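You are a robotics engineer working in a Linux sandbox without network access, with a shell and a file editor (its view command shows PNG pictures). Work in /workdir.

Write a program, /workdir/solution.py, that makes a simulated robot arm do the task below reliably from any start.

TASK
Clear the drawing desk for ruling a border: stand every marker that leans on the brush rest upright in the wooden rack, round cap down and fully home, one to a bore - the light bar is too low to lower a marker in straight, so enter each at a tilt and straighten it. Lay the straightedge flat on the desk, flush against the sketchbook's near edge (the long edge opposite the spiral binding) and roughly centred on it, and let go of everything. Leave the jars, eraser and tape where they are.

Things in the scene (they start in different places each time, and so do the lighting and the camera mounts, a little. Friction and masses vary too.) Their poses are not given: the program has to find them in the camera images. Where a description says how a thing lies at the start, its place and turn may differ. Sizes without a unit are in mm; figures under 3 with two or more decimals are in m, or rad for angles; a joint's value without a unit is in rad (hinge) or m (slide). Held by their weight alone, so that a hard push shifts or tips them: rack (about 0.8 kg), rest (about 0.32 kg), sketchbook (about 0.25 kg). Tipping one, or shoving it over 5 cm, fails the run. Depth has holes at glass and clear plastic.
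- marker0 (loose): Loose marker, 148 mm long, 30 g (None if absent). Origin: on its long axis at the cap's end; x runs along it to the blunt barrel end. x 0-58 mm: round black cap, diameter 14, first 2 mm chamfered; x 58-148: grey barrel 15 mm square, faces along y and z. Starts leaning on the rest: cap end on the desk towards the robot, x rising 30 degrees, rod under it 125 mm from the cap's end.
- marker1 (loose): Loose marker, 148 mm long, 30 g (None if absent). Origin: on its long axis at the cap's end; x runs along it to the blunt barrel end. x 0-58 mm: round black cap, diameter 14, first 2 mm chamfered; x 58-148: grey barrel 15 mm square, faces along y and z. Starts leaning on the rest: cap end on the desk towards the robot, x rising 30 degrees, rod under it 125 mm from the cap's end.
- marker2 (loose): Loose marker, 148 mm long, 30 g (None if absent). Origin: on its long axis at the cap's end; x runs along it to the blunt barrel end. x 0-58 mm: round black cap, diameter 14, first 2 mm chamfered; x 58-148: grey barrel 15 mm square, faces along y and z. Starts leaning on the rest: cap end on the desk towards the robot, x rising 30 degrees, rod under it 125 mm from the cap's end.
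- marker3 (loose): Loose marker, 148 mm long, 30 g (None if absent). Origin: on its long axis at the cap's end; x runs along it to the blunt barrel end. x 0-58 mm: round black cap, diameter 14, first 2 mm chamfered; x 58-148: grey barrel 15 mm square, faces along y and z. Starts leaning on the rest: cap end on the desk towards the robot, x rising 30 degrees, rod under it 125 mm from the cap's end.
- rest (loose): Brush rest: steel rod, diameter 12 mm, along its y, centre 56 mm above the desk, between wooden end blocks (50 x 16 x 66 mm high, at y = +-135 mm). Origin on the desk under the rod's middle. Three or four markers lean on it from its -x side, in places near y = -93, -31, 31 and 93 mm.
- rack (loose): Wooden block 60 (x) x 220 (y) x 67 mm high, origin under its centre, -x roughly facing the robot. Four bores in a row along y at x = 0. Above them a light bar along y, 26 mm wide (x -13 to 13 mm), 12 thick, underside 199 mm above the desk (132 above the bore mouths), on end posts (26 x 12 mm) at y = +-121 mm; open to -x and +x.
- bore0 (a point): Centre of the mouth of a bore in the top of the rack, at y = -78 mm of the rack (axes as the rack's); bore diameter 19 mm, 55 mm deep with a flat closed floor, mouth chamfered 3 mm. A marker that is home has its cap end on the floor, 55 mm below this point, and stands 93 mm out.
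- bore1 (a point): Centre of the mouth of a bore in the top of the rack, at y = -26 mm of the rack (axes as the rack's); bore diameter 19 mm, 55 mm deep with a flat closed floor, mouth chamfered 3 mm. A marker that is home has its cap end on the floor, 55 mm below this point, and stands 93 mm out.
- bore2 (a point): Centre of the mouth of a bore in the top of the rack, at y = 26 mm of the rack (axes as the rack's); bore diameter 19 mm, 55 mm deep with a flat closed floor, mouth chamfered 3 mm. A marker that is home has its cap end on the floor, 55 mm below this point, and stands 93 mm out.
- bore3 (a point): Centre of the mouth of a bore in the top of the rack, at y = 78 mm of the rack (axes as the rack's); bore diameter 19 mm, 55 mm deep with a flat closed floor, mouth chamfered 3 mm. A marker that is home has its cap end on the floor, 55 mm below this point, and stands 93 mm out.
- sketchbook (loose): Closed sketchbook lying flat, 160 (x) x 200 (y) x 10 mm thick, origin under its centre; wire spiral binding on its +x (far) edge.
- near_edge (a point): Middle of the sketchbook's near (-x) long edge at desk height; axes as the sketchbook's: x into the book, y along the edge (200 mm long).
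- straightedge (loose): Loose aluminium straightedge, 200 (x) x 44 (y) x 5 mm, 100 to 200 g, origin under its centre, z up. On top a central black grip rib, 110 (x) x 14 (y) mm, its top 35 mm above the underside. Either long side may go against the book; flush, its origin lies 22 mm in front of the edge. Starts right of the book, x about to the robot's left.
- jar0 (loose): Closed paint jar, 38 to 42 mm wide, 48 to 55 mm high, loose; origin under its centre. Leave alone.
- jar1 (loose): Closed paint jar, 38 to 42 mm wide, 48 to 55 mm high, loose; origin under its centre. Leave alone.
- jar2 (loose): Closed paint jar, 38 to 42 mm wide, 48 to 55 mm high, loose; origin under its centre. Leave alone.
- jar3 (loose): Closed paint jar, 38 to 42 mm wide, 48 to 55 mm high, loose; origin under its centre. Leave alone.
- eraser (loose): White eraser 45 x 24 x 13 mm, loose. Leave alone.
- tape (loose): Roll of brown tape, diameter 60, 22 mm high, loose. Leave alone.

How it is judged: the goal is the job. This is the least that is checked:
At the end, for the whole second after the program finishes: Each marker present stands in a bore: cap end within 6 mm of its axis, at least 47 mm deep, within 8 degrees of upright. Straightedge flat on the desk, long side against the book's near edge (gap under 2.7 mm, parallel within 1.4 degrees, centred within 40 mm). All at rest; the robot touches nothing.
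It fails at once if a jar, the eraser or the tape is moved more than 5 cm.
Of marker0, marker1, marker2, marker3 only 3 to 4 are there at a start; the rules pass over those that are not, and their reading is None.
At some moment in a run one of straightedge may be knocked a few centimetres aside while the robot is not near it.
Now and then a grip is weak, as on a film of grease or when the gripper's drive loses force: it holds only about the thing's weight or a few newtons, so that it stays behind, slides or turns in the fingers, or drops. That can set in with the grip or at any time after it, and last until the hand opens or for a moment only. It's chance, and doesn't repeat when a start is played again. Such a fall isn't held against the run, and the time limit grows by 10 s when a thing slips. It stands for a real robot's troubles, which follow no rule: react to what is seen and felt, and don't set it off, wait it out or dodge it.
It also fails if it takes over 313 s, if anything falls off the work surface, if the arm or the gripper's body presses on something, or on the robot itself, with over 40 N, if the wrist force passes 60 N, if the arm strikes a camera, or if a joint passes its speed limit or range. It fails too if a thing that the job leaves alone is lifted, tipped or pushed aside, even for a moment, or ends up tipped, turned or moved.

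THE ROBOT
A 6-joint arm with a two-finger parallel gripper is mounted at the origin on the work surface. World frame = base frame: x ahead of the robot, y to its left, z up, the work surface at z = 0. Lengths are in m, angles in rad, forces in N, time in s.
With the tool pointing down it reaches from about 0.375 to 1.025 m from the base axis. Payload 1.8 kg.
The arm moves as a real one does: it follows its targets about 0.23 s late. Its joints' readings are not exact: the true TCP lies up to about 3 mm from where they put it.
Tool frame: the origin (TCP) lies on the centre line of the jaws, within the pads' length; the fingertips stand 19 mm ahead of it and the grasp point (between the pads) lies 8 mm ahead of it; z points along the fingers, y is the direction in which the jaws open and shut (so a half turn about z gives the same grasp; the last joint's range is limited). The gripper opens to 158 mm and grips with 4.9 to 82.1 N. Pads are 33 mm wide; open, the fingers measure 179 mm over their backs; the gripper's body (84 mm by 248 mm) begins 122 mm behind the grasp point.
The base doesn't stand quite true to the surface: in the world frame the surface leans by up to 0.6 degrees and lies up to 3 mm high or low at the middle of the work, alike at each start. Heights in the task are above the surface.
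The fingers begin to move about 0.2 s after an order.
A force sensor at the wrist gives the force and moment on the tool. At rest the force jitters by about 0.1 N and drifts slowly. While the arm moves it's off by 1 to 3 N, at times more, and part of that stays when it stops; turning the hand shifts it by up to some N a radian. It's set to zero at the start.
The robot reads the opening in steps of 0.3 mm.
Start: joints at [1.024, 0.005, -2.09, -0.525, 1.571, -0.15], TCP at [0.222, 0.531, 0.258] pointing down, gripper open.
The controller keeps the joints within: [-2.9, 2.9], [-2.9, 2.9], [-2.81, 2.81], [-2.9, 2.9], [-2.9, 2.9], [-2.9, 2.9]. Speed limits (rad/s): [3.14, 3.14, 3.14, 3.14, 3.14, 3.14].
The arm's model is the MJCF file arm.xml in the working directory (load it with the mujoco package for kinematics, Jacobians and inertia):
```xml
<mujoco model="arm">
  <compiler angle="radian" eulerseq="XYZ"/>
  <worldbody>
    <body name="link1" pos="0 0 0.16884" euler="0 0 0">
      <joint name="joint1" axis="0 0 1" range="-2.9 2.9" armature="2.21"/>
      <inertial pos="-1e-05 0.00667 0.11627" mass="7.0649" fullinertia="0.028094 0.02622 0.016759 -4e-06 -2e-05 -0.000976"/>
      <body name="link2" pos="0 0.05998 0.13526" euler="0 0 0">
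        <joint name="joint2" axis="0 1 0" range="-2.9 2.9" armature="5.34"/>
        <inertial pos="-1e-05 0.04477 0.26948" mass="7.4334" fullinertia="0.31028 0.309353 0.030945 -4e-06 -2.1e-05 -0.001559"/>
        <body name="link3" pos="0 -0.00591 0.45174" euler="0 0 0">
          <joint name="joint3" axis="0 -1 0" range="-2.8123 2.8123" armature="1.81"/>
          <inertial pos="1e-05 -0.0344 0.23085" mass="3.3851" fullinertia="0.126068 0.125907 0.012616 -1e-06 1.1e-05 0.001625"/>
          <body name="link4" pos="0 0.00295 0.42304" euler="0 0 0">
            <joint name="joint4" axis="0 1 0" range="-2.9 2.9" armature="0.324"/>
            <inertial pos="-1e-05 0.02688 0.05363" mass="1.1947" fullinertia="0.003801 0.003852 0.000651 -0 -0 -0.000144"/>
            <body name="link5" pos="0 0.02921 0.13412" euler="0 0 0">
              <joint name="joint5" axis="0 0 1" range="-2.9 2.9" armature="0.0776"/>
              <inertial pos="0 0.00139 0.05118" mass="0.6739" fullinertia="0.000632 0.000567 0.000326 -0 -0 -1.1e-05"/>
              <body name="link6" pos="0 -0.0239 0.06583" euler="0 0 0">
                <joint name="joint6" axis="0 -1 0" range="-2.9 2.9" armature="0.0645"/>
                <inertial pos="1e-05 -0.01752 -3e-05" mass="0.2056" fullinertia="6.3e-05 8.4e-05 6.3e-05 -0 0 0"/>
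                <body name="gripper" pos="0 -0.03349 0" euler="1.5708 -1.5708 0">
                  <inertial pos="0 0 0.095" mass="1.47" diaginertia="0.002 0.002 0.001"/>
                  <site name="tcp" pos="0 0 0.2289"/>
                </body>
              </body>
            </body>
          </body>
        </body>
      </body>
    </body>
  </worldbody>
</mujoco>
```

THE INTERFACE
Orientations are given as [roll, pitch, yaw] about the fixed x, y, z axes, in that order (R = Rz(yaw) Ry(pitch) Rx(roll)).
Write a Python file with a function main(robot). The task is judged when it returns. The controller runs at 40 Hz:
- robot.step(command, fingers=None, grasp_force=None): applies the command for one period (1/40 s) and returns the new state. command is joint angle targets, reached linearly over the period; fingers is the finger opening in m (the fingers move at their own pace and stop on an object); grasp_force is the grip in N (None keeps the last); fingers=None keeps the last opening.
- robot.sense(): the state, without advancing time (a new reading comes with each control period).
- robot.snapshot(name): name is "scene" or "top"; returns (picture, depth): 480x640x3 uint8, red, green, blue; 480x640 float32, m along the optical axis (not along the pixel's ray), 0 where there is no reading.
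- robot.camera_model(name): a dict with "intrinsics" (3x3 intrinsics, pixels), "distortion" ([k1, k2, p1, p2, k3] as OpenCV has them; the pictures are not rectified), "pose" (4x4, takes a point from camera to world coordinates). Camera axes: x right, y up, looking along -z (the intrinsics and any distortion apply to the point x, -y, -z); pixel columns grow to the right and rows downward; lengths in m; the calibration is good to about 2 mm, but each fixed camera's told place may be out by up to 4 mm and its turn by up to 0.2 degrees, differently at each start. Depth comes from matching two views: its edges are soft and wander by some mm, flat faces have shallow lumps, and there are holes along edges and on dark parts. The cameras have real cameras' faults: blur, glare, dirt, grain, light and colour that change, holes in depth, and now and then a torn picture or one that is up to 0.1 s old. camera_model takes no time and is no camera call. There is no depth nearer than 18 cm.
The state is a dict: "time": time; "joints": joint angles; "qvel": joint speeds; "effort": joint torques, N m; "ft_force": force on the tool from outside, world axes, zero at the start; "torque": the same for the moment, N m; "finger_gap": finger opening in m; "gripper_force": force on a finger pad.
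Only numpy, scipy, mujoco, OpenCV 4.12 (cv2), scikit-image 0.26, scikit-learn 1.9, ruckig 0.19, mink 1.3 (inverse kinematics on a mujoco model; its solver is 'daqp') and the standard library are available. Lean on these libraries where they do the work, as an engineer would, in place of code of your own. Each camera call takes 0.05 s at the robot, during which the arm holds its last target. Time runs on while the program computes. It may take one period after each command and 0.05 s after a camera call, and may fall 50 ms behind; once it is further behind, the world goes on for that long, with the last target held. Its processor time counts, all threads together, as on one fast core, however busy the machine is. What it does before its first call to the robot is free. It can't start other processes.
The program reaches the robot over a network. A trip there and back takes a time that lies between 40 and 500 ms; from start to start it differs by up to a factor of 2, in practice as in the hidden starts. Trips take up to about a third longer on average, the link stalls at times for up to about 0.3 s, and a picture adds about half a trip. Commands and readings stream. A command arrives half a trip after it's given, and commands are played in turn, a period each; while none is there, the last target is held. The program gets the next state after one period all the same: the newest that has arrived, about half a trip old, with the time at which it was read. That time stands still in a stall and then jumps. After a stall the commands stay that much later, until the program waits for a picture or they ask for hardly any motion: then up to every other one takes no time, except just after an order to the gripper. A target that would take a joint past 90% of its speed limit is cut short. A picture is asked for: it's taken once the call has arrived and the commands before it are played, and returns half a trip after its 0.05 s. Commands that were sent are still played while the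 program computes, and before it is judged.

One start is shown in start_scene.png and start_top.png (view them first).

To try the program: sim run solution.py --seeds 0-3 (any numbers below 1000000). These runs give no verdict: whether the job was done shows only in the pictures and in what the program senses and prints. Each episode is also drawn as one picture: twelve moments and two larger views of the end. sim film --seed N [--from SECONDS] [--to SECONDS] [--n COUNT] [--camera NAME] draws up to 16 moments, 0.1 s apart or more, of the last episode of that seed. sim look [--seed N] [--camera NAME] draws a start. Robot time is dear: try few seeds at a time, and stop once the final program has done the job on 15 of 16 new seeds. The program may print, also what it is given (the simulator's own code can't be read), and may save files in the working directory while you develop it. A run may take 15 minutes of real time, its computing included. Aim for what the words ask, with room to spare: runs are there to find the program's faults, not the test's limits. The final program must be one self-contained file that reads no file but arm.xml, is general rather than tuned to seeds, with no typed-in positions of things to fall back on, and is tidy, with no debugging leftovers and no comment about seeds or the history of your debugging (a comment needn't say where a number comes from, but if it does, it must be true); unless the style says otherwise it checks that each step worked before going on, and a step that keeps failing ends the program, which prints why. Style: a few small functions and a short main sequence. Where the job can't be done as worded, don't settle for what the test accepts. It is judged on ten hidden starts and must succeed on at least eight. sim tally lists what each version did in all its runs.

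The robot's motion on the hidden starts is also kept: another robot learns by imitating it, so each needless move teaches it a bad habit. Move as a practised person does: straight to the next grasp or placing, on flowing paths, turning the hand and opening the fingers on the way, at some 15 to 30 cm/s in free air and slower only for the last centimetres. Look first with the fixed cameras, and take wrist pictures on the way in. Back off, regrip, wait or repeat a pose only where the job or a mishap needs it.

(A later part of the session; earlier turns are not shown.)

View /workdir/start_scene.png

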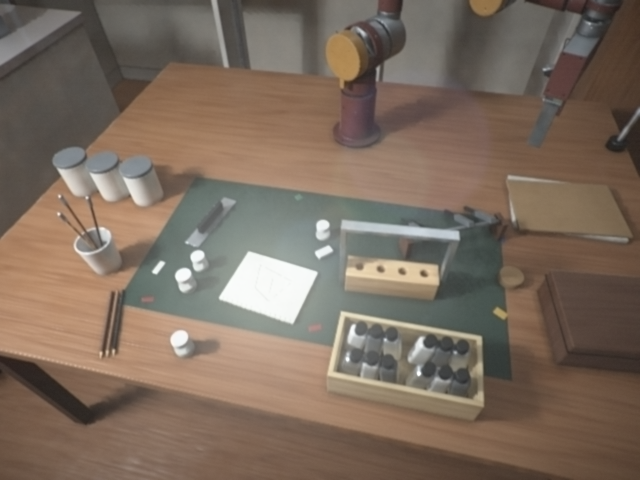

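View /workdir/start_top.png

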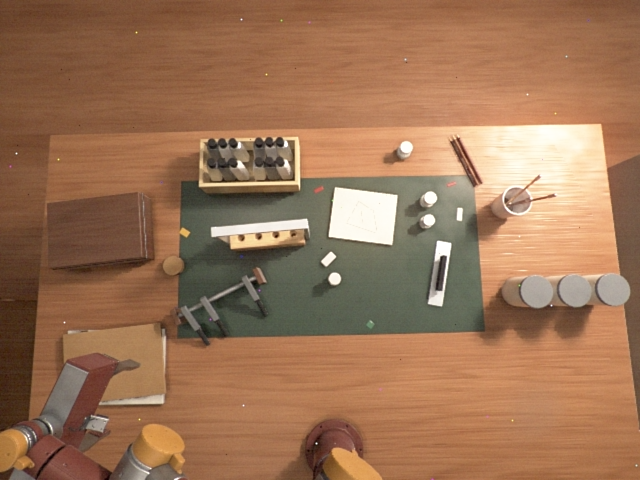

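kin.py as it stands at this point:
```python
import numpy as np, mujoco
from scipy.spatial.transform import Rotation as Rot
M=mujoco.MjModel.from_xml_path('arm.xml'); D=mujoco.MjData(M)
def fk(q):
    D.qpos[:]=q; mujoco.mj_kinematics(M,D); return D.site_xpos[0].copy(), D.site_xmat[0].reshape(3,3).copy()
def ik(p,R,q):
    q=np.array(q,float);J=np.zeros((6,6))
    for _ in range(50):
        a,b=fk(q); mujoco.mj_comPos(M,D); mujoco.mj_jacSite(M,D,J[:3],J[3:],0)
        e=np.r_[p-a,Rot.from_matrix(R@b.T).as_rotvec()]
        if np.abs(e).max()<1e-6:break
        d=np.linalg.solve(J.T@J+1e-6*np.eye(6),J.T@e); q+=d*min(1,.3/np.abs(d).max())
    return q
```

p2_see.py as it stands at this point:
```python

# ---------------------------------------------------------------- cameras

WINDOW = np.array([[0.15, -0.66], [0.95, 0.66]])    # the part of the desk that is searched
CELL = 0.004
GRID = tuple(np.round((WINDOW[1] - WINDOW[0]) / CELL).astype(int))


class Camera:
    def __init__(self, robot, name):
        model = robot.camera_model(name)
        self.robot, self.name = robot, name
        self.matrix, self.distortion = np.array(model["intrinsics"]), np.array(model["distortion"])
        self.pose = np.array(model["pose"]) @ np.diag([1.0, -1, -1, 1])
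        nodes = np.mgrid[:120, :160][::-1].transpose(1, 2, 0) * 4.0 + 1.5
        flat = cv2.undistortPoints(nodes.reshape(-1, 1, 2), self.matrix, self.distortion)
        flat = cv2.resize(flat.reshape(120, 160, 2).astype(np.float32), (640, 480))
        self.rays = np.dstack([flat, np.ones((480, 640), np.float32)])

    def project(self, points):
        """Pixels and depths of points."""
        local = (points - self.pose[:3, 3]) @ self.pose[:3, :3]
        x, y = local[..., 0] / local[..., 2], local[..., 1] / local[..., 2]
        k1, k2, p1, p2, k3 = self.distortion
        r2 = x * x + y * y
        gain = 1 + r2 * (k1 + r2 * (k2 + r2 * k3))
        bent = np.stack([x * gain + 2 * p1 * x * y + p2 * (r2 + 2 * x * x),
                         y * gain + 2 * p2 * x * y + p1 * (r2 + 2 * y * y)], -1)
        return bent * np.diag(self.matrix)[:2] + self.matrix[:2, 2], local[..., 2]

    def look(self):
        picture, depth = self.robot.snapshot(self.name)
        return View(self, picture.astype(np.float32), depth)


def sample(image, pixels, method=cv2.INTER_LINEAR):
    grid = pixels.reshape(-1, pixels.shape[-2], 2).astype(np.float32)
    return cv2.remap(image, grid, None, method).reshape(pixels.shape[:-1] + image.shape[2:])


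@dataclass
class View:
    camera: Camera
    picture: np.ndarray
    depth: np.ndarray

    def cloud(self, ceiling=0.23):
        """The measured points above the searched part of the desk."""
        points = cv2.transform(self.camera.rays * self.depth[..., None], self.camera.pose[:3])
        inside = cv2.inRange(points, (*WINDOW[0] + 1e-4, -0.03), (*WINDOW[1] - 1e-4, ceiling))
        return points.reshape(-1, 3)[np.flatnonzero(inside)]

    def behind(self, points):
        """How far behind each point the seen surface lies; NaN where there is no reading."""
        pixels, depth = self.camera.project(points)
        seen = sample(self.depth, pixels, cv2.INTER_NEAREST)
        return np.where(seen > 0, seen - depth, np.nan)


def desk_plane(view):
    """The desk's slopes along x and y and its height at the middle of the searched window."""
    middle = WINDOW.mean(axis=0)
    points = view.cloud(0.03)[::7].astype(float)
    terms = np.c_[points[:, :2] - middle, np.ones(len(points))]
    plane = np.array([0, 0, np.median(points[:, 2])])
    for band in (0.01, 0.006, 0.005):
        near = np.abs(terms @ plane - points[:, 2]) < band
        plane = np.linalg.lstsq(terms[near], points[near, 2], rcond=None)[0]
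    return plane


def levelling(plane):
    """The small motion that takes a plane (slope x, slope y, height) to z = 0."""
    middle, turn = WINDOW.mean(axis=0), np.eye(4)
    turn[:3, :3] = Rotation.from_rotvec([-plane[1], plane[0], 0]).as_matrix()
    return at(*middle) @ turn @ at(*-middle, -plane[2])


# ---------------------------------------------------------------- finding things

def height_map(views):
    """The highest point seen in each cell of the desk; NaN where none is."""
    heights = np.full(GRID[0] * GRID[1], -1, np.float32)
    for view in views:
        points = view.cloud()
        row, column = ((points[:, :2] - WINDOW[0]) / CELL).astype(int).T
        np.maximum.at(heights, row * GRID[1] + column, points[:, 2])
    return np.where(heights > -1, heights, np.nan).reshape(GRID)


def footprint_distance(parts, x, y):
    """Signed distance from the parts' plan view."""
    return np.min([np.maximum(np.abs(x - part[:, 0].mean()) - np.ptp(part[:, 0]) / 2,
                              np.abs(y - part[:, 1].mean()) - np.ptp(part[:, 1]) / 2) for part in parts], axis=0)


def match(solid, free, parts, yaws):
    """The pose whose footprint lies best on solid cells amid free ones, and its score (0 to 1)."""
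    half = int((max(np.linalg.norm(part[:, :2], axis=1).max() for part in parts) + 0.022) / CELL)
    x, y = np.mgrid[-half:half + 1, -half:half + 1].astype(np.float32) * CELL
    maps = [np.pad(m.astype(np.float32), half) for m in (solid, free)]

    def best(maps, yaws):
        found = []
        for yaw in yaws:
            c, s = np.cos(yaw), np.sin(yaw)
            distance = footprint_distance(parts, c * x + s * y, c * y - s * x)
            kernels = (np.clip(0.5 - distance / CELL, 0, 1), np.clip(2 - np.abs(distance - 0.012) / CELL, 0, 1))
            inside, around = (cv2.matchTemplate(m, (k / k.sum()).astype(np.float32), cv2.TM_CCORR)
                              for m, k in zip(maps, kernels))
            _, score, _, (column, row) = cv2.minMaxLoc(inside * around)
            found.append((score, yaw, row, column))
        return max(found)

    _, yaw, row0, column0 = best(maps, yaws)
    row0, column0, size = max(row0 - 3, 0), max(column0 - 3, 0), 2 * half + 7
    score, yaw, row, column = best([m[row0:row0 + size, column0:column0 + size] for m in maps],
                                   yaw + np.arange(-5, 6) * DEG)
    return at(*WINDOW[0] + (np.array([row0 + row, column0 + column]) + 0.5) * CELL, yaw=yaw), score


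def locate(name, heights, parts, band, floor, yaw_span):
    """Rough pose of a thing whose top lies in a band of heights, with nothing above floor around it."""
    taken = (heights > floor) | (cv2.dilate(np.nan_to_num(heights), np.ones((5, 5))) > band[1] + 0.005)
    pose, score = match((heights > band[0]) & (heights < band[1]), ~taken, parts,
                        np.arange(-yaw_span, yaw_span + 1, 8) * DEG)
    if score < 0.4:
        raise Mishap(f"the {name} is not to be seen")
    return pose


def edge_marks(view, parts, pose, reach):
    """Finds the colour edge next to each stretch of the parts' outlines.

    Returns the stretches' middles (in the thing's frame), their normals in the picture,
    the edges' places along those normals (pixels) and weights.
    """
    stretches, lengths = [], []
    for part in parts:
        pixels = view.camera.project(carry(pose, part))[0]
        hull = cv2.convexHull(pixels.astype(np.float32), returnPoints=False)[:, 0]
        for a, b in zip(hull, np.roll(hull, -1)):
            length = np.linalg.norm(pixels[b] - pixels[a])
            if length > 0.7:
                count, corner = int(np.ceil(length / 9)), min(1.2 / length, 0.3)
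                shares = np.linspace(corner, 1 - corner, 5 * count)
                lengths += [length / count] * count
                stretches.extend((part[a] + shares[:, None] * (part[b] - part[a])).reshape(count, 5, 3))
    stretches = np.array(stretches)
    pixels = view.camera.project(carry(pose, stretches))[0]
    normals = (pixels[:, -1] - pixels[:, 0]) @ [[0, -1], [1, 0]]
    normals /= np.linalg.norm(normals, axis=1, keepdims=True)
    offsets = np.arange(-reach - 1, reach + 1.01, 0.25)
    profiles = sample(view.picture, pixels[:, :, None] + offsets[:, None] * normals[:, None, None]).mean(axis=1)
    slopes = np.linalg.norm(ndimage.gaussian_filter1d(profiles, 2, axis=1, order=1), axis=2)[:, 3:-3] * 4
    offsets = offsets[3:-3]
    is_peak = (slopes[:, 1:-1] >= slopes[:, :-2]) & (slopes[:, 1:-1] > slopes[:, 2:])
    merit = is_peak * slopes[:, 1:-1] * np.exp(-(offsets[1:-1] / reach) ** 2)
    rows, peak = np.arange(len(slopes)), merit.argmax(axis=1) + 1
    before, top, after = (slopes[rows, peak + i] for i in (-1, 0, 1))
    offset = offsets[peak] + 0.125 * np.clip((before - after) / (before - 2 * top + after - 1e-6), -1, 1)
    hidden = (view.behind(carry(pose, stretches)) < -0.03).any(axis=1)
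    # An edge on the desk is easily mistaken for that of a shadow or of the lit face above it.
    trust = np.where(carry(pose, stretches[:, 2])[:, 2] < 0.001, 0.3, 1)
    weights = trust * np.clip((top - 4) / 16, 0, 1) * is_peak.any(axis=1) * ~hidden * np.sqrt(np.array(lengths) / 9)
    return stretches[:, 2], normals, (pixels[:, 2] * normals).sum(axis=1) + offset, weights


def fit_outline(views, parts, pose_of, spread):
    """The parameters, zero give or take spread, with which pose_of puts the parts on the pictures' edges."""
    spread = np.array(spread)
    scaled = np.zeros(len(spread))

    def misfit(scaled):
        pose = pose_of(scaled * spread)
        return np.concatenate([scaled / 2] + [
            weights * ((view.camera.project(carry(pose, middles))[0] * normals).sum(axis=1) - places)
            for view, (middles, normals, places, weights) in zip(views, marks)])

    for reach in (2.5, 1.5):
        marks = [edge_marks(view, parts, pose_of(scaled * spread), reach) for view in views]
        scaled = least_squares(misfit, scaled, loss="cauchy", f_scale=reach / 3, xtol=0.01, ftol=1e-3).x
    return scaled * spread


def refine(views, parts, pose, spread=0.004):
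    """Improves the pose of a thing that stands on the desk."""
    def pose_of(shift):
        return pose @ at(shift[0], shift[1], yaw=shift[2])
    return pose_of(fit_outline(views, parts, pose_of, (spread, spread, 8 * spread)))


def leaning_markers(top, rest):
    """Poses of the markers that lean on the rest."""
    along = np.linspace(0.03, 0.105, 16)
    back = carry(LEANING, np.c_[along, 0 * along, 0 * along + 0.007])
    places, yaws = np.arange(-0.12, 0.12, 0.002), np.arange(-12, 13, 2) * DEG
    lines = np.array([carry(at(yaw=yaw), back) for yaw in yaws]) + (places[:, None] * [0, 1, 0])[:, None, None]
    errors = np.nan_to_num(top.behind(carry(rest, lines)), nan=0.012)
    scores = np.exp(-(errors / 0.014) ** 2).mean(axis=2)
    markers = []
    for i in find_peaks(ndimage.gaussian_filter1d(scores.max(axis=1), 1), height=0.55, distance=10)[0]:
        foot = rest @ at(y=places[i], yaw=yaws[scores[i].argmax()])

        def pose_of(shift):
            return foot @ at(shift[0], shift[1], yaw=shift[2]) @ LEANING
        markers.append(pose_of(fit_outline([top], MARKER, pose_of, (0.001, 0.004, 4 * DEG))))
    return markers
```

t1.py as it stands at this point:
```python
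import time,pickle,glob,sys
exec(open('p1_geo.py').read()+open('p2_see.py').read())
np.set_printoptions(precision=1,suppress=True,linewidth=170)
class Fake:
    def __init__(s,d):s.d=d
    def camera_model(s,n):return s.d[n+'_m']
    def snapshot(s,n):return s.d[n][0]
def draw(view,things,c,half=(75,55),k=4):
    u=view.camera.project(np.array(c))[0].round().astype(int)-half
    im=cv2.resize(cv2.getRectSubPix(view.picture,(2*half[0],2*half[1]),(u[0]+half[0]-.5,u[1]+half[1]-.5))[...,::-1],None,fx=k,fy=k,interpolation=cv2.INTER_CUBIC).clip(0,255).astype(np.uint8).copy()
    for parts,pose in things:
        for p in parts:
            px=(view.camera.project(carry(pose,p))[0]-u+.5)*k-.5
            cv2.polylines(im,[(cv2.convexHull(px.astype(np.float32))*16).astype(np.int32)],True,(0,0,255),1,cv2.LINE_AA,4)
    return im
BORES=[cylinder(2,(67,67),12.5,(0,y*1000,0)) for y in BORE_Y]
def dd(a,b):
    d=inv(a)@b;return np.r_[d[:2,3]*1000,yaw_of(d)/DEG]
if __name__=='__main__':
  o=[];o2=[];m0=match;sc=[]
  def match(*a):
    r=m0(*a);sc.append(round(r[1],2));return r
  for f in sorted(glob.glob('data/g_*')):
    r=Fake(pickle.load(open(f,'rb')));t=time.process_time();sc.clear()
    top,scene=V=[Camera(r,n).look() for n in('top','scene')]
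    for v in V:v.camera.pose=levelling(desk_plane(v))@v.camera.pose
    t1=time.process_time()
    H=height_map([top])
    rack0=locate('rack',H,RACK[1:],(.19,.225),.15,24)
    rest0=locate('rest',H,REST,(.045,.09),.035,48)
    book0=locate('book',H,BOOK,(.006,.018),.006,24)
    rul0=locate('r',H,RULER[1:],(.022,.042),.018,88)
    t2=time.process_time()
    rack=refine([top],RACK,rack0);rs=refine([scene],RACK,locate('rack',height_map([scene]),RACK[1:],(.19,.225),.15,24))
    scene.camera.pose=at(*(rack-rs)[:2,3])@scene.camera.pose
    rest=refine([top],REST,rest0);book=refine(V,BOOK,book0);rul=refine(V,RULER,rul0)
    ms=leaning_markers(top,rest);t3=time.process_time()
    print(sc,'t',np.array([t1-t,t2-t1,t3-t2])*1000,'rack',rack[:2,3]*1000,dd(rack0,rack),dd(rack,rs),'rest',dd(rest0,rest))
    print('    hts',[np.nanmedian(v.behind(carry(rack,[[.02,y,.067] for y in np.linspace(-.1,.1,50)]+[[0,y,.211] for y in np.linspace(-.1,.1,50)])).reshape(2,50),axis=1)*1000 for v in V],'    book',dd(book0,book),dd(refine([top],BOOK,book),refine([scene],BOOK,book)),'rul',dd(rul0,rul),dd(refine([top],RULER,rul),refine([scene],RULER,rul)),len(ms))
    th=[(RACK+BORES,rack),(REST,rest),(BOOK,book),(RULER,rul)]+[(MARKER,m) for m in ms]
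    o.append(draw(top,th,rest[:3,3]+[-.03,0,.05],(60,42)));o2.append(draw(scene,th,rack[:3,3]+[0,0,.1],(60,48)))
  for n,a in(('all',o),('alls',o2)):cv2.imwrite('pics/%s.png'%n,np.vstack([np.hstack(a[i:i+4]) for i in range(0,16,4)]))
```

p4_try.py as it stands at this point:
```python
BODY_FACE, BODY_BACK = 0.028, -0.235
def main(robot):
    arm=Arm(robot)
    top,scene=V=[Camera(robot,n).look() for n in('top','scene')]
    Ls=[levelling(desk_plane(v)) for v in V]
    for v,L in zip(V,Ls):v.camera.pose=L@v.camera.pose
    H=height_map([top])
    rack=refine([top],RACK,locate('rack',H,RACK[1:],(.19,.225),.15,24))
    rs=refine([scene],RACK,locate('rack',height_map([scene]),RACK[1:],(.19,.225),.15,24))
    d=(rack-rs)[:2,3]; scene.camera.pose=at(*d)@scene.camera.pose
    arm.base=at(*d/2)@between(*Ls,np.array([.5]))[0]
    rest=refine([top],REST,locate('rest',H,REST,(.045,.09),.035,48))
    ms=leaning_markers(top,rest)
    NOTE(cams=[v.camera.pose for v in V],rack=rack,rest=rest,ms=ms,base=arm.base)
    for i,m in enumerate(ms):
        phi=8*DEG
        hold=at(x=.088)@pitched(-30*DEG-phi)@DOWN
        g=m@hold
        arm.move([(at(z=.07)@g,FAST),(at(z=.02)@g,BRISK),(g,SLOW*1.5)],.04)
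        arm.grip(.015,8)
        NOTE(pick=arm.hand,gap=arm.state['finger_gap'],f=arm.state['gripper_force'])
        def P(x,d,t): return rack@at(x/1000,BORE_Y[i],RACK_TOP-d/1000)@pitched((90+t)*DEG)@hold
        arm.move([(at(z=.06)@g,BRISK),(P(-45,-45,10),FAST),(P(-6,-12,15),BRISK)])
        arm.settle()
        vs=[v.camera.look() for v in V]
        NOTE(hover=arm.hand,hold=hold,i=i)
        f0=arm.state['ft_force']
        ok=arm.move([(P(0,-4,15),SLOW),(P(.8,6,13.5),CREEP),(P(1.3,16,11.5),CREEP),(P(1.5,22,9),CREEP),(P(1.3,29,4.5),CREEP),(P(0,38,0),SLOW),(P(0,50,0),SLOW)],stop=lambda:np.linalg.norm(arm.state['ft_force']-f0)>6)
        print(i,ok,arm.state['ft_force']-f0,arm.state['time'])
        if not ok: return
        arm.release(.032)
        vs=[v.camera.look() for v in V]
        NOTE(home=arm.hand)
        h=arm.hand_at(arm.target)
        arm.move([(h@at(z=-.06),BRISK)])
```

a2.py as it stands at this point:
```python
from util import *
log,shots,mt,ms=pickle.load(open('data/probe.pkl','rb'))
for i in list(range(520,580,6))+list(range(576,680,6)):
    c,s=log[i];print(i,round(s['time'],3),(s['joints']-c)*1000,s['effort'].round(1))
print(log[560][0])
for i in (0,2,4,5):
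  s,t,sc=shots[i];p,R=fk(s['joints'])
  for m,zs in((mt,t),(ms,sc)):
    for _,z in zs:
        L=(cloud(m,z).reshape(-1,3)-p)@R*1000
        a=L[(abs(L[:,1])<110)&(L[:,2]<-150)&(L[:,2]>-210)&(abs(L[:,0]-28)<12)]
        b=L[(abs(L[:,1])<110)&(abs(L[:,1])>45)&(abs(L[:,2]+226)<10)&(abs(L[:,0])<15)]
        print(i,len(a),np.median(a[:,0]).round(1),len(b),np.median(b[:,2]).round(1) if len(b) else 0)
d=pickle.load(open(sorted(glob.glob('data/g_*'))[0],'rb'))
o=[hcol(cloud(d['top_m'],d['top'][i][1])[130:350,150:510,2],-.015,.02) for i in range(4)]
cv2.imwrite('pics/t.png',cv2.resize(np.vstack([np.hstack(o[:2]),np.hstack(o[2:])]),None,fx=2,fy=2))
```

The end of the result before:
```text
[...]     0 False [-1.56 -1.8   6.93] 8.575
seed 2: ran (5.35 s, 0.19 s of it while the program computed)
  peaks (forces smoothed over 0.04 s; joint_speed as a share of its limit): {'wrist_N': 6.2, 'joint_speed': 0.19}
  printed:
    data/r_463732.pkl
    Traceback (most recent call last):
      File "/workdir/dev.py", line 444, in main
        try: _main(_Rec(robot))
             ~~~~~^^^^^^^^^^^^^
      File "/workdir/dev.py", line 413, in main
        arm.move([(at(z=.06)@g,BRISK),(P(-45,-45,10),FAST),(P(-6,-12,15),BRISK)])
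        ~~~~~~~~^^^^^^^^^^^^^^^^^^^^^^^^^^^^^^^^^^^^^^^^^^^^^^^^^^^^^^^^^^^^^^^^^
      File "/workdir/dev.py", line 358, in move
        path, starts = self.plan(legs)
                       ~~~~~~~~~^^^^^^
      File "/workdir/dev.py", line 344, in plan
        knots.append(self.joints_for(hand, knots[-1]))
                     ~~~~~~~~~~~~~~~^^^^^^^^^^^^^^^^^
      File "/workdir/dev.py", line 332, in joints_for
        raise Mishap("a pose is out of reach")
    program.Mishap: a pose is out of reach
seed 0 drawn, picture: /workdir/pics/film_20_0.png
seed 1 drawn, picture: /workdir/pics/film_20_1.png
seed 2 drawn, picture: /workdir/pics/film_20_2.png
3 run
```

```bash
cd /workdir; sed -i 's/cv2.minMaxLoc(inside \* around)/cv2.minMaxLoc(inside * around ** 2)/; s/if score < 0.4:/if score < 0.3:/' p2_see.py
python - <<'E'
s=open('p2_see.py').read()
s=s.replace('''    pose, score = match((heights > band[0]) & (heights < band[1]), ~taken, parts,
                        np.arange(-yaw_span, yaw_span + 1, 8) * DEG)''','''    solid = ndimage.binary_closing((heights > band[0]) & (heights < band[1]))
    pose, score = match(solid, ~taken, parts, np.arange(-yaw_span, yaw_span + 1, 6) * DEG)''')
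open('p2_see.py','w').write(s)
E
sed -i 's/(.045,.09),.035/(.04,.09),.04/' t1.py p4_try.py
OPENBLAS_NUM_THREADS=1 python t1.py | sed 's/hts.*book/book/; s/ t \[[^]]*\]//' | paste - - | cut -c1-130
cat > ld.py <<'E'
import time,pickle,glob,sys,os
exec(open('t1.py').read().split("if __name__")[0]); exec(open('p3_arm.py').read())
def load(n): return pickle.load(open('data/r_%s.pkl'%n,'rb'))
E
cat > a3.py <<'E'
exec(open('ld.py').read())
np.set_printoptions(precision=3)
for n in (468853,463732,454028):
    ms,L=load(n)
    for e in L:
        if e[0]=='note':print({k:(v[:3,3] if getattr(v,'shape',0)==(4,4) else v) for k,v in e[1].items() if k not in('cams','ms')})
    print([e for e in L if e[0]=='step'][-1][1])
ms,L=load(454028)
for e in L[150::4]:
    if e[0]=='step':s=e[4];print(round(s['time'],2),s['ft_force'],s['finger_gap'],round(s['gripper_force'],1))
E
python a3.py
```

View /workdir/pics/film_20_1.png

```text
[0.81, 0.72, 0.91, 0.95, 0.83] rack [688.3 129.8] [-0.1 -4.2 -0.1] [-4.8  3.1  0.1] rest [-3.2  2.4 -0.4]	    book [ 0.9 -3.7 -0.1
[0.81, 0.74, 0.93, 0.96, 0.77] rack [696.7  84. ] [-3.4 -2.  -0.1] [-3.1  3.3 -0.4] rest [-0.  -1.5 -0.7]	    book [ 1.1 -3.  -0.5
[0.79, 0.74, 0.95, 0.91, 0.81] rack [679.9 116.6] [-0.1 -1.4  0.5] [-13.   -0.5  -0.4] rest [-2.1 -2.5  0.4]	    book [ 0.5 -1.1  
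[0.82, 0.7, 0.94, 0.95, 0.87] rack [693.  106.3] [-2.9  0.8 -0.9] [ 1.5 -6.5 -0.2] rest [-2.6 -2.4 -0.8]	    book [ 2.2  0.4 -0.8]
[0.86, 0.7, 0.93, 0.93, 0.81] rack [655.9  44.6] [-0.1 -1.4  0.2] [ 1.5 -1.9  0.5] rest [ 1.3 -2.7  0.1]	    book [-0.1  0.5 -0.1]
[0.83, 0.78, 0.94, 0.92, 0.86] rack [689.7  66.1] [-2.3  0.2 -0.1] [-0.3  2.5 -0. ] rest [-0.1 -2.8 -0.2]	    book [-1.5  1.3 -0.6
[0.84, 0.72, 0.92, 0.94, 0.84] rack [600.9  12.5] [ 0.8 -1.5  0.4] [3.6 1.4 0.1] rest [-3.  -1.  -1.1]	    book [-1.1  1.2 -0.4] [
[0.8, 0.75, 0.88, 0.9, 0.84] rack [709.2  20. ] [-2.8 -2.   0.3] [-1.2  1.   0.5] rest [ 1.7 -0.5 -0.1]	    book [-1.8 -1.3 -0.2] 
[0.84, 0.78, 0.91, 0.95, 0.83] rack [705.4  74.6] [ 1.  -3.6 -0.6] [-11.6   2.4   0.2] rest [ 1.7 -0.5 -0.4]	    book [ 0.9 -3.6 -
[0.84, 0.72, 0.91, 0.92, 0.79] rack [608.8 145.4] [ 0.2 -4.6 -0.3] [-3.   1.3  0.1] rest [-2.9 -5.6 -0.2]	    book [ 1.9 -1.   1.2
[0.78, 0.75, 0.91, 0.87, 0.81] rack [632.2  93.2] [ 0.1 -4.8 -1.1] [3.1 3.9 0.3] rest [ 1.7 -0.   0. ]	    book [ 0.5 -0.9 -1.1] [
[0.83, 0.75, 0.92, 0.9, 0.81] rack [686.  39.] [2.  1.  0.1] [ 1.  -1.7  0.2] rest [-1.4 -2.6 -0.1]	    book [-1.1  1.5 -0.5] [-0.
[0.77, 0.71, 0.93, 0.86, 0.81] rack [674.9  97.3] [-1.1 -0.7  0.5] [-0.  -1.4 -0. ] rest [-1.1 -2.   0.7]	    book [2.5 1.3 0.7] [
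[0.84, 0.7, 0.93, 0.9, 0.83] rack [602.9 218.6] [-1.2 -3.3 -0.6] [ 1.8 -2.   0.3] rest [-3.  -2.3 -0.1]	    book [-1.8 -0.   0.5] 
[0.82, 0.76, 0.91, 0.91, 0.86] rack [653.    3.8] [-2.7  2.2 -0.4] [-1.3 -0.2  0.1] rest [0.1 0.4 0.2]	    book [-1.4 -0.7 -0.3] [
[0.82, 0.77, 0.9, 0.9, 0.81] rack [648.7 126.8] [ 0.6 -3.2  0. ] [-5.4 -0.5  0.2] rest [ 1.3 -0.   0.5]	    book [ 0.7 -1.8  1.6] 
{'rack': array([0.68 , 0.117, 0.   ]), 'rest': array([0.503, 0.359, 0.   ]), 'base': array([ 0.007,  0.   , -0.006])}
{'pick': array([0.494, 0.263, 0.05 ]), 'gap': 0.014906, 'f': 11.048771739006042}
[ 0.334  0.367 -2.197 -0.845  1.578 -0.004]
{'rack': array([0.697, 0.084, 0.   ]), 'rest': array([0.592, 0.117, 0.   ]), 'base': array([ 0.002, -0.002, -0.004])}
{'pick': array([0.531, 0.039, 0.05 ]), 'gap': 0.014906, 'f': 8.014980554580688}
[-0.102  0.334 -2.261 -0.879  1.599  0.174]
{'rack': array([0.693, 0.106, 0.   ]), 'rest': array([0.545, 0.133, 0.   ]), 'base': array([-0.001,  0.003,  0.001])}
{'pick': array([0.475, 0.053, 0.05 ]), 'gap': 0.014906, 'f': 8.214094340801239}
{'hover': array([0.676, 0.024, 0.165]), 'hold': array([0.088, 0.   , 0.   ]), 'i': 0}
[-0.239  1.117 -2.217 -2.849  1.912 -0.167]
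4.17 [-3.161  0.399  4.251] 0.014906 8.0
4.28 [-3.194  0.399  4.548] 0.014906 8.0
4.38 [-0.171  0.5    0.113] 0.014906 8.0
4.47 [-0.826 -0.206 -1.815] 0.014906 8.0
4.58 [-0.232 -0.313 -0.809] 0.014906 8.0
4.67 [ 0.004 -0.082 -0.839] 0.014906 8.0
4.78 [-0.441  0.163 -0.271] 0.014906 8.0
4.88 [ 0.175  0.134 -0.152] 0.014906 8.0
4.97 [-0.155 -0.676  0.637] 0.014906 8.0
5.07 [-1.232 -0.066 -1.776] 0.014906 8.0
5.17 [-0.11   0.422  0.647] 0.014906 8.0
5.27 [-0.524  0.451 -1.325] 0.014906 8.0
5.38 [-0.949 -0.212 -1.329] 0.014906 8.0
5.47 [-0.941  0.076 -0.61 ] 0.014906 8.0
5.57 [ 0.46   0.434 -0.1  ] 0.014906 8.0
5.67 [-0.646 -0.371 -0.852] 0.014906 8.0
5.77 [-0.612 -0.012 -0.24 ] 0.014906 8.0
5.87 [-0.716  0.26  -0.915] 0.014906 8.0
5.97 [-1.875 -0.022 -0.957] 0.014906 8.0
6.07 [-0.191 -0.822  0.454] 0.014906 8.0
6.17 [-0.589 -0.895 -0.479] 0.014906 8.0
6.28 [-0.864 -0.408 -0.628] 0.014906 8.0
6.37 [-0.748 -0.114 -1.811] 0.014906 8.0
6.47 [-0.139 -0.294 -2.112] 0.014906 8.0
6.57 [-0.06   0.317 -1.785] 0.014906 8.0
6.67 [-0.512 -0.31  -1.231] 0.014906 8.0
6.77 [-0.541 -0.41  -0.901] 0.014906 8.0
6.88 [-0.357  0.175 -1.   ] 0.014906 8.0
6.97 [-0.398  0.108 -0.73 ] 0.014906 8.0
7.44 [-0.693 -0.325 -0.852] 0.014906 8.0
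7.54 [-0.601 -0.326 -0.982] 0.014906 8.0
7.65 [-0.547 -0.275 -0.966] 0.014906 8.0
7.75 [-0.619 -0.493 -0.534] 0.014906 8.0
7.84 [-0.859 -0.209 -0.585] 0.014906 8.0
7.94 [-0.388 -0.355 -0.513] 0.014906 8.0
8.04 [-0.693 -0.392 -1.017] 0.014906 8.0
8.14 [-0.368 -0.042 -0.833] 0.014906 8.0
8.25 [-1.134  0.191 -0.756] 0.014906 8.0
8.34 [-0.364 -0.569 -1.114] 0.014906 8.0
8.45 [-1.51  -0.241  2.091] 0.014906 8.0
8.54 [-1.19  -1.775  4.386] 0.014906 8.0
```

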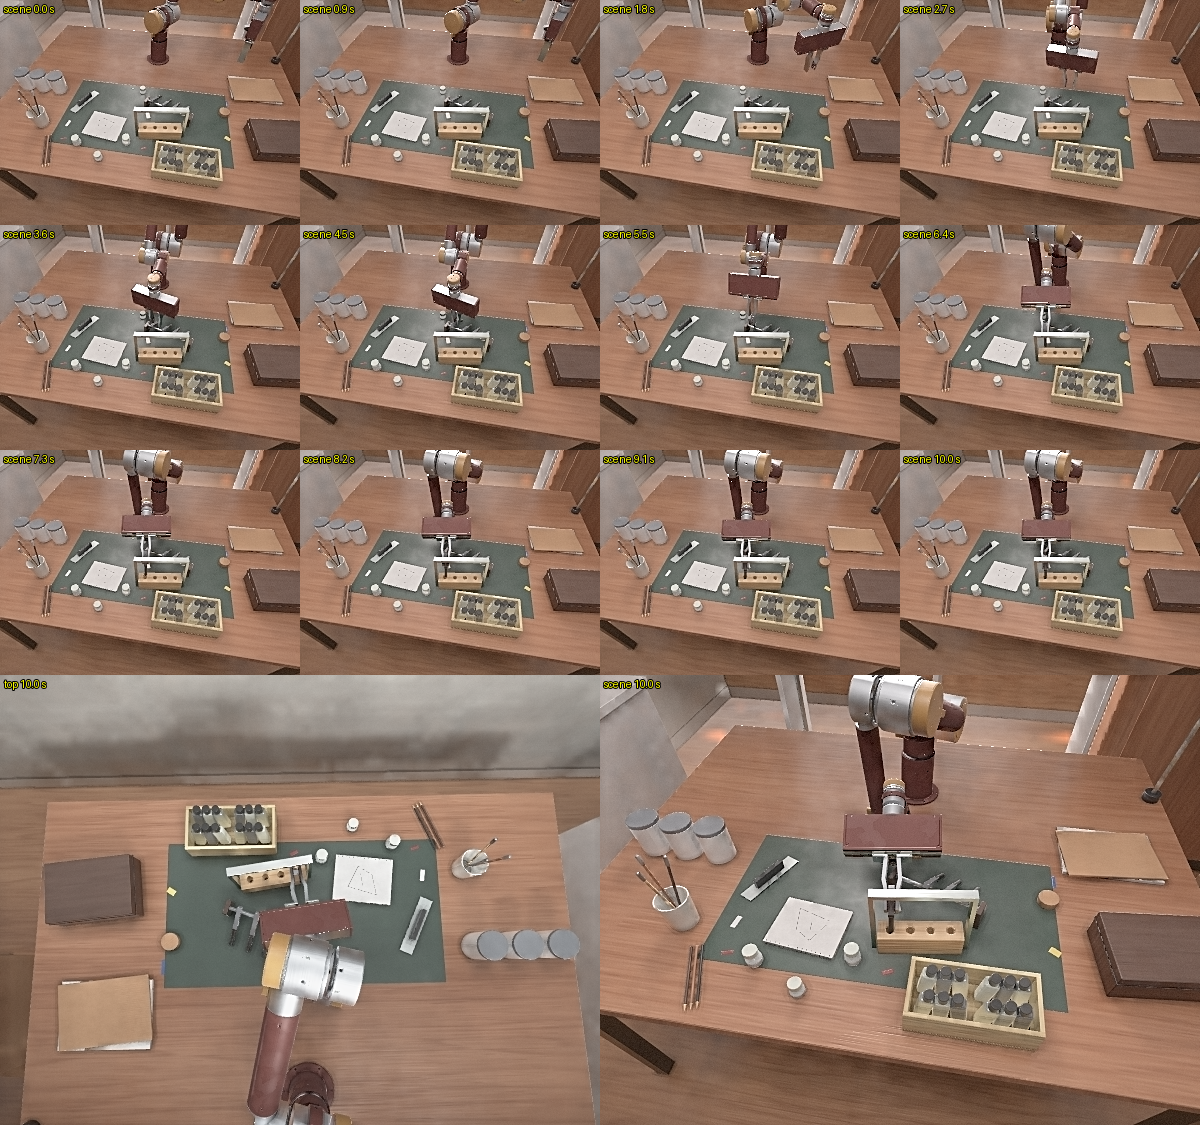

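```bash
cd /workdir; cat > a4.py <<'E'
exec(open('ld.py').read())
import kin
np.set_printoptions(precision=2)
ENT=[(-6,-12,15),(0,-4,15),(.8,6,13.5),(1.3,16,11.5),(1.5,22,9),(1.3,29,4.5),(0,50,0)]
for x,y,yaw in [(.58,-.08,0),(.58,.1,0),(.6,.3,0),(.65,-.05,10),(.65,.1,-10),(.72,0,0),(.72,.2,0)]:
  for phi in (5,10,15,20,25,30):
    hold=at(x=.088)@pitched((-30-phi)*DEG)@DOWN;r=[]
    for a,d,t in ENT:
        h=at(x,y,0,yaw*DEG)@at(a/1000,0,RACK_TOP-d/1000)@pitched((90+t)*DEG)@hold@inv(GRASP_POINT)
        q=kin.ik(h[:3,3],h[:3,:3],[0,1,-2.2,-2.6,1.57,0]);kin.fk(q);r.append(np.r_[q,kin.D.xpos[4]])
    r=np.array(r);print(x,y,yaw,phi,'q3',r[:,2].min().round(2),'q4',r[:,3].round(2),'j4',r[:,6:].min(0))
ms,L=load(454028)
N={};S=[]
for e in L:
    if e[0]=='note':N.update(e[1])
    if e[0]=='snap':S.append(e)
o=[]
for k,(e,T) in enumerate(zip(S[2:4],N['cams'])):
    c=Camera(Fake({e[1]+'_m':ms[e[1]]}),e[1]);c.pose=T;v=View(c,e[2][0].astype(np.float32),e[2][1])
    m=N['hover']@inv(N['hold']);cen=m[:3,3]+[-.03,0,.1]
    P=cv2.transform(c.rays*v.depth[...,None],T[:3])[...,2];
    hc=cv2.applyColorMap(np.clip(P/.3*255,0,255).astype(np.uint8),cv2.COLORMAP_TURBO);hc[v.depth==0]=0
    o.append(np.hstack([draw(v,[],cen,(52,52),6),draw(v,[(MARKER,m),(RACK+BORES,N['rack'])],cen,(52,52),6),draw(View(c,hc[...,::-1].astype(np.float32),0),[(MARKER,m)],cen,(52,52),6)]))
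cv2.imwrite('pics/t.png',np.vstack(o))
E
python a4.py
```

View /workdir/pics/t.png

```text
0.58 -0.08 0 5 q3 -2.48 q4 [-3.34 -3.32 -3.29 -3.25 -3.19 -3.07 -2.96] j4 [ 0.19 -0.06  0.07]
0.58 -0.08 0 10 q3 -2.53 q4 [-3.23 -3.22 -3.19 -3.14 -3.07 -2.93 -2.81] j4 [ 0.19 -0.05  0.11]
0.58 -0.08 0 15 q3 -2.59 q4 [-3.1  -3.09 -3.06 -3.   -2.92 -2.76 -2.63] j4 [ 0.19 -0.05  0.14]
0.58 -0.08 0 20 q3 -2.63 q4 [-2.94 -2.94 -2.9  -2.84 -2.75 -2.57 -2.44] j4 [ 0.19 -0.04  0.17]
0.58 -0.08 0 25 q3 -2.66 q4 [-2.75 -2.75 -2.71 -2.65 -2.55 -2.37 -2.23] j4 [ 0.19 -0.04  0.2 ]
0.58 -0.08 0 30 q3 -2.68 q4 [-2.53 -2.54 -2.5  -2.44 -2.34 -2.15 -2.02] j4 [ 0.2  -0.04  0.23]
0.58 0.1 0 5 q3 -2.45 q4 [-3.34 -3.33 -3.3  -3.26 -3.2  -3.08 -2.98] j4 [0.21 0.07 0.07]
0.58 0.1 0 10 q3 -2.49 q4 [-3.24 -3.23 -3.2  -3.15 -3.08 -2.95 -2.83] j4 [0.2  0.07 0.1 ]
0.58 0.1 0 15 q3 -2.54 q4 [-3.11 -3.11 -3.07 -3.02 -2.94 -2.79 -2.66] j4 [0.2  0.07 0.13]
0.58 0.1 0 20 q3 -2.59 q4 [-2.96 -2.96 -2.92 -2.87 -2.78 -2.61 -2.47] j4 [0.2  0.07 0.16]
0.58 0.1 0 25 q3 -2.62 q4 [-2.78 -2.79 -2.75 -2.69 -2.59 -2.4  -2.27] j4 [0.2  0.07 0.19]
0.58 0.1 0 30 q3 -2.64 q4 [-2.58 -2.59 -2.55 -2.48 -2.38 -2.19 -2.06] j4 [0.2  0.07 0.22]
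0.6 0.3 0 5 q3 -2.24 q4 [-2.91 -2.91 -2.89 -2.85 -2.79 -2.68 -2.59] j4 [0.24 0.21 0.07]
0.6 0.3 0 10 q3 -2.28 q4 [-2.8  -2.8  -2.77 -2.73 -2.67 -2.55 -2.45] j4 [0.24 0.21 0.11]
0.6 0.3 0 15 q3 -2.32 q4 [-2.67 -2.68 -2.65 -2.6  -2.54 -2.41 -2.3 ] j4 [0.24 0.21 0.14]
0.6 0.3 0 20 q3 -2.36 q4 [-2.53 -2.54 -2.51 -2.46 -2.39 -2.25 -2.14] j4 [0.24 0.2  0.17]
0.6 0.3 0 25 q3 -2.38 q4 [-2.37 -2.38 -2.35 -2.3  -2.23 -2.08 -1.98] j4 [0.24 0.2  0.2 ]
0.6 0.3 0 30 q3 -2.4 q4 [-2.2  -2.22 -2.19 -2.14 -2.06 -1.91 -1.81] j4 [0.25 0.2  0.23]
0.65 -0.05 10 5 q3 -2.35 q4 [-3.05 -3.05 -3.02 -2.98 -2.92 -2.8  -2.69] j4 [ 0.26 -0.09  0.08]
0.65 -0.05 10 10 q3 -2.39 q4 [-2.93 -2.93 -2.9  -2.86 -2.79 -2.65 -2.54] j4 [ 0.25 -0.08  0.11]
0.65 -0.05 10 15 q3 -2.45 q4 [-2.8  -2.8  -2.76 -2.72 -2.64 -2.5  -2.38] j4 [ 0.25 -0.07  0.14]
0.65 -0.05 10 20 q3 -2.49 q4 [-2.64 -2.64 -2.61 -2.56 -2.48 -2.32 -2.21] j4 [ 0.25 -0.06  0.17]
0.65 -0.05 10 25 q3 -2.51 q4 [-2.46 -2.47 -2.44 -2.39 -2.3  -2.14 -2.03] j4 [ 0.26 -0.06  0.21]
0.65 -0.05 10 30 q3 -2.52 q4 [-2.27 -2.29 -2.26 -2.2  -2.12 -1.96 -1.85] j4 [ 0.26 -0.06  0.24]
0.65 0.1 -10 5 q3 -2.29 q4 [-3.05 -3.04 -3.01 -2.98 -2.92 -2.8  -2.71] j4 [0.28 0.1  0.07]
0.65 0.1 -10 10 q3 -2.33 q4 [-2.94 -2.93 -2.9  -2.86 -2.8  -2.67 -2.57] j4 [0.28 0.09 0.1 ]
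0.65 0.1 -10 15 q3 -2.37 q4 [-2.81 -2.81 -2.78 -2.73 -2.66 -2.52 -2.41] j4 [0.27 0.09 0.13]
0.65 0.1 -10 20 q3 -2.41 q4 [-2.66 -2.67 -2.63 -2.58 -2.51 -2.36 -2.24] j4 [0.27 0.09 0.16]
0.65 0.1 -10 25 q3 -2.44 q4 [-2.5  -2.51 -2.47 -2.42 -2.34 -2.18 -2.06] j4 [0.27 0.09 0.19]
0.65 0.1 -10 30 q3 -2.46 q4 [-2.32 -2.33 -2.3  -2.24 -2.16 -2.   -1.88] j4 [0.28 0.08 0.23]
0.72 0 0 5 q3 -2.19 q4 [-2.96 -2.96 -2.93 -2.89 -2.83 -2.71 -2.6 ] j4 [ 0.34 -0.01  0.07]
0.72 0 0 10 q3 -2.24 q4 [-2.85 -2.84 -2.81 -2.77 -2.7  -2.57 -2.46] j4 [ 0.33 -0.01  0.1 ]
0.72 0 0 15 q3 -2.28 q4 [-2.72 -2.72 -2.68 -2.64 -2.56 -2.42 -2.31] j4 [ 0.33 -0.01  0.13]
0.72 0 0 20 q3 -2.32 q4 [-2.57 -2.58 -2.54 -2.49 -2.41 -2.26 -2.14] j4 [ 0.33 -0.01  0.16]
0.72 0 0 25 q3 -2.34 q4 [-2.41 -2.42 -2.38 -2.33 -2.25 -2.09 -1.97] j4 [ 0.33 -0.    0.19]
0.72 0 0 30 q3 -2.34 q4 [-2.24 -2.25 -2.21 -2.16 -2.07 -1.92 -1.8 ] j4 [ 0.34 -0.    0.22]
0.72 0.2 0 5 q3 -2.09 q4 [-2.84 -2.84 -2.81 -2.77 -2.71 -2.6  -2.5 ] j4 [0.35 0.15 0.07]
0.72 0.2 0 10 q3 -2.14 q4 [-2.73 -2.73 -2.7  -2.66 -2.59 -2.47 -2.37] j4 [0.35 0.14 0.1 ]
0.72 0.2 0 15 q3 -2.18 q4 [-2.61 -2.61 -2.58 -2.53 -2.46 -2.33 -2.22] j4 [0.34 0.14 0.13]
0.72 0.2 0 20 q3 -2.22 q4 [-2.47 -2.47 -2.44 -2.39 -2.32 -2.18 -2.06] j4 [0.34 0.14 0.16]
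0.72 0.2 0 25 q3 -2.24 q4 [-2.32 -2.32 -2.29 -2.24 -2.16 -2.02 -1.9 ] j4 [0.35 0.14 0.19]
0.72 0.2 0 30 q3 -2.25 q4 [-2.15 -2.16 -2.13 -2.08 -2.   -1.85 -1.73] j4 [0.35 0.14 0.22]
```

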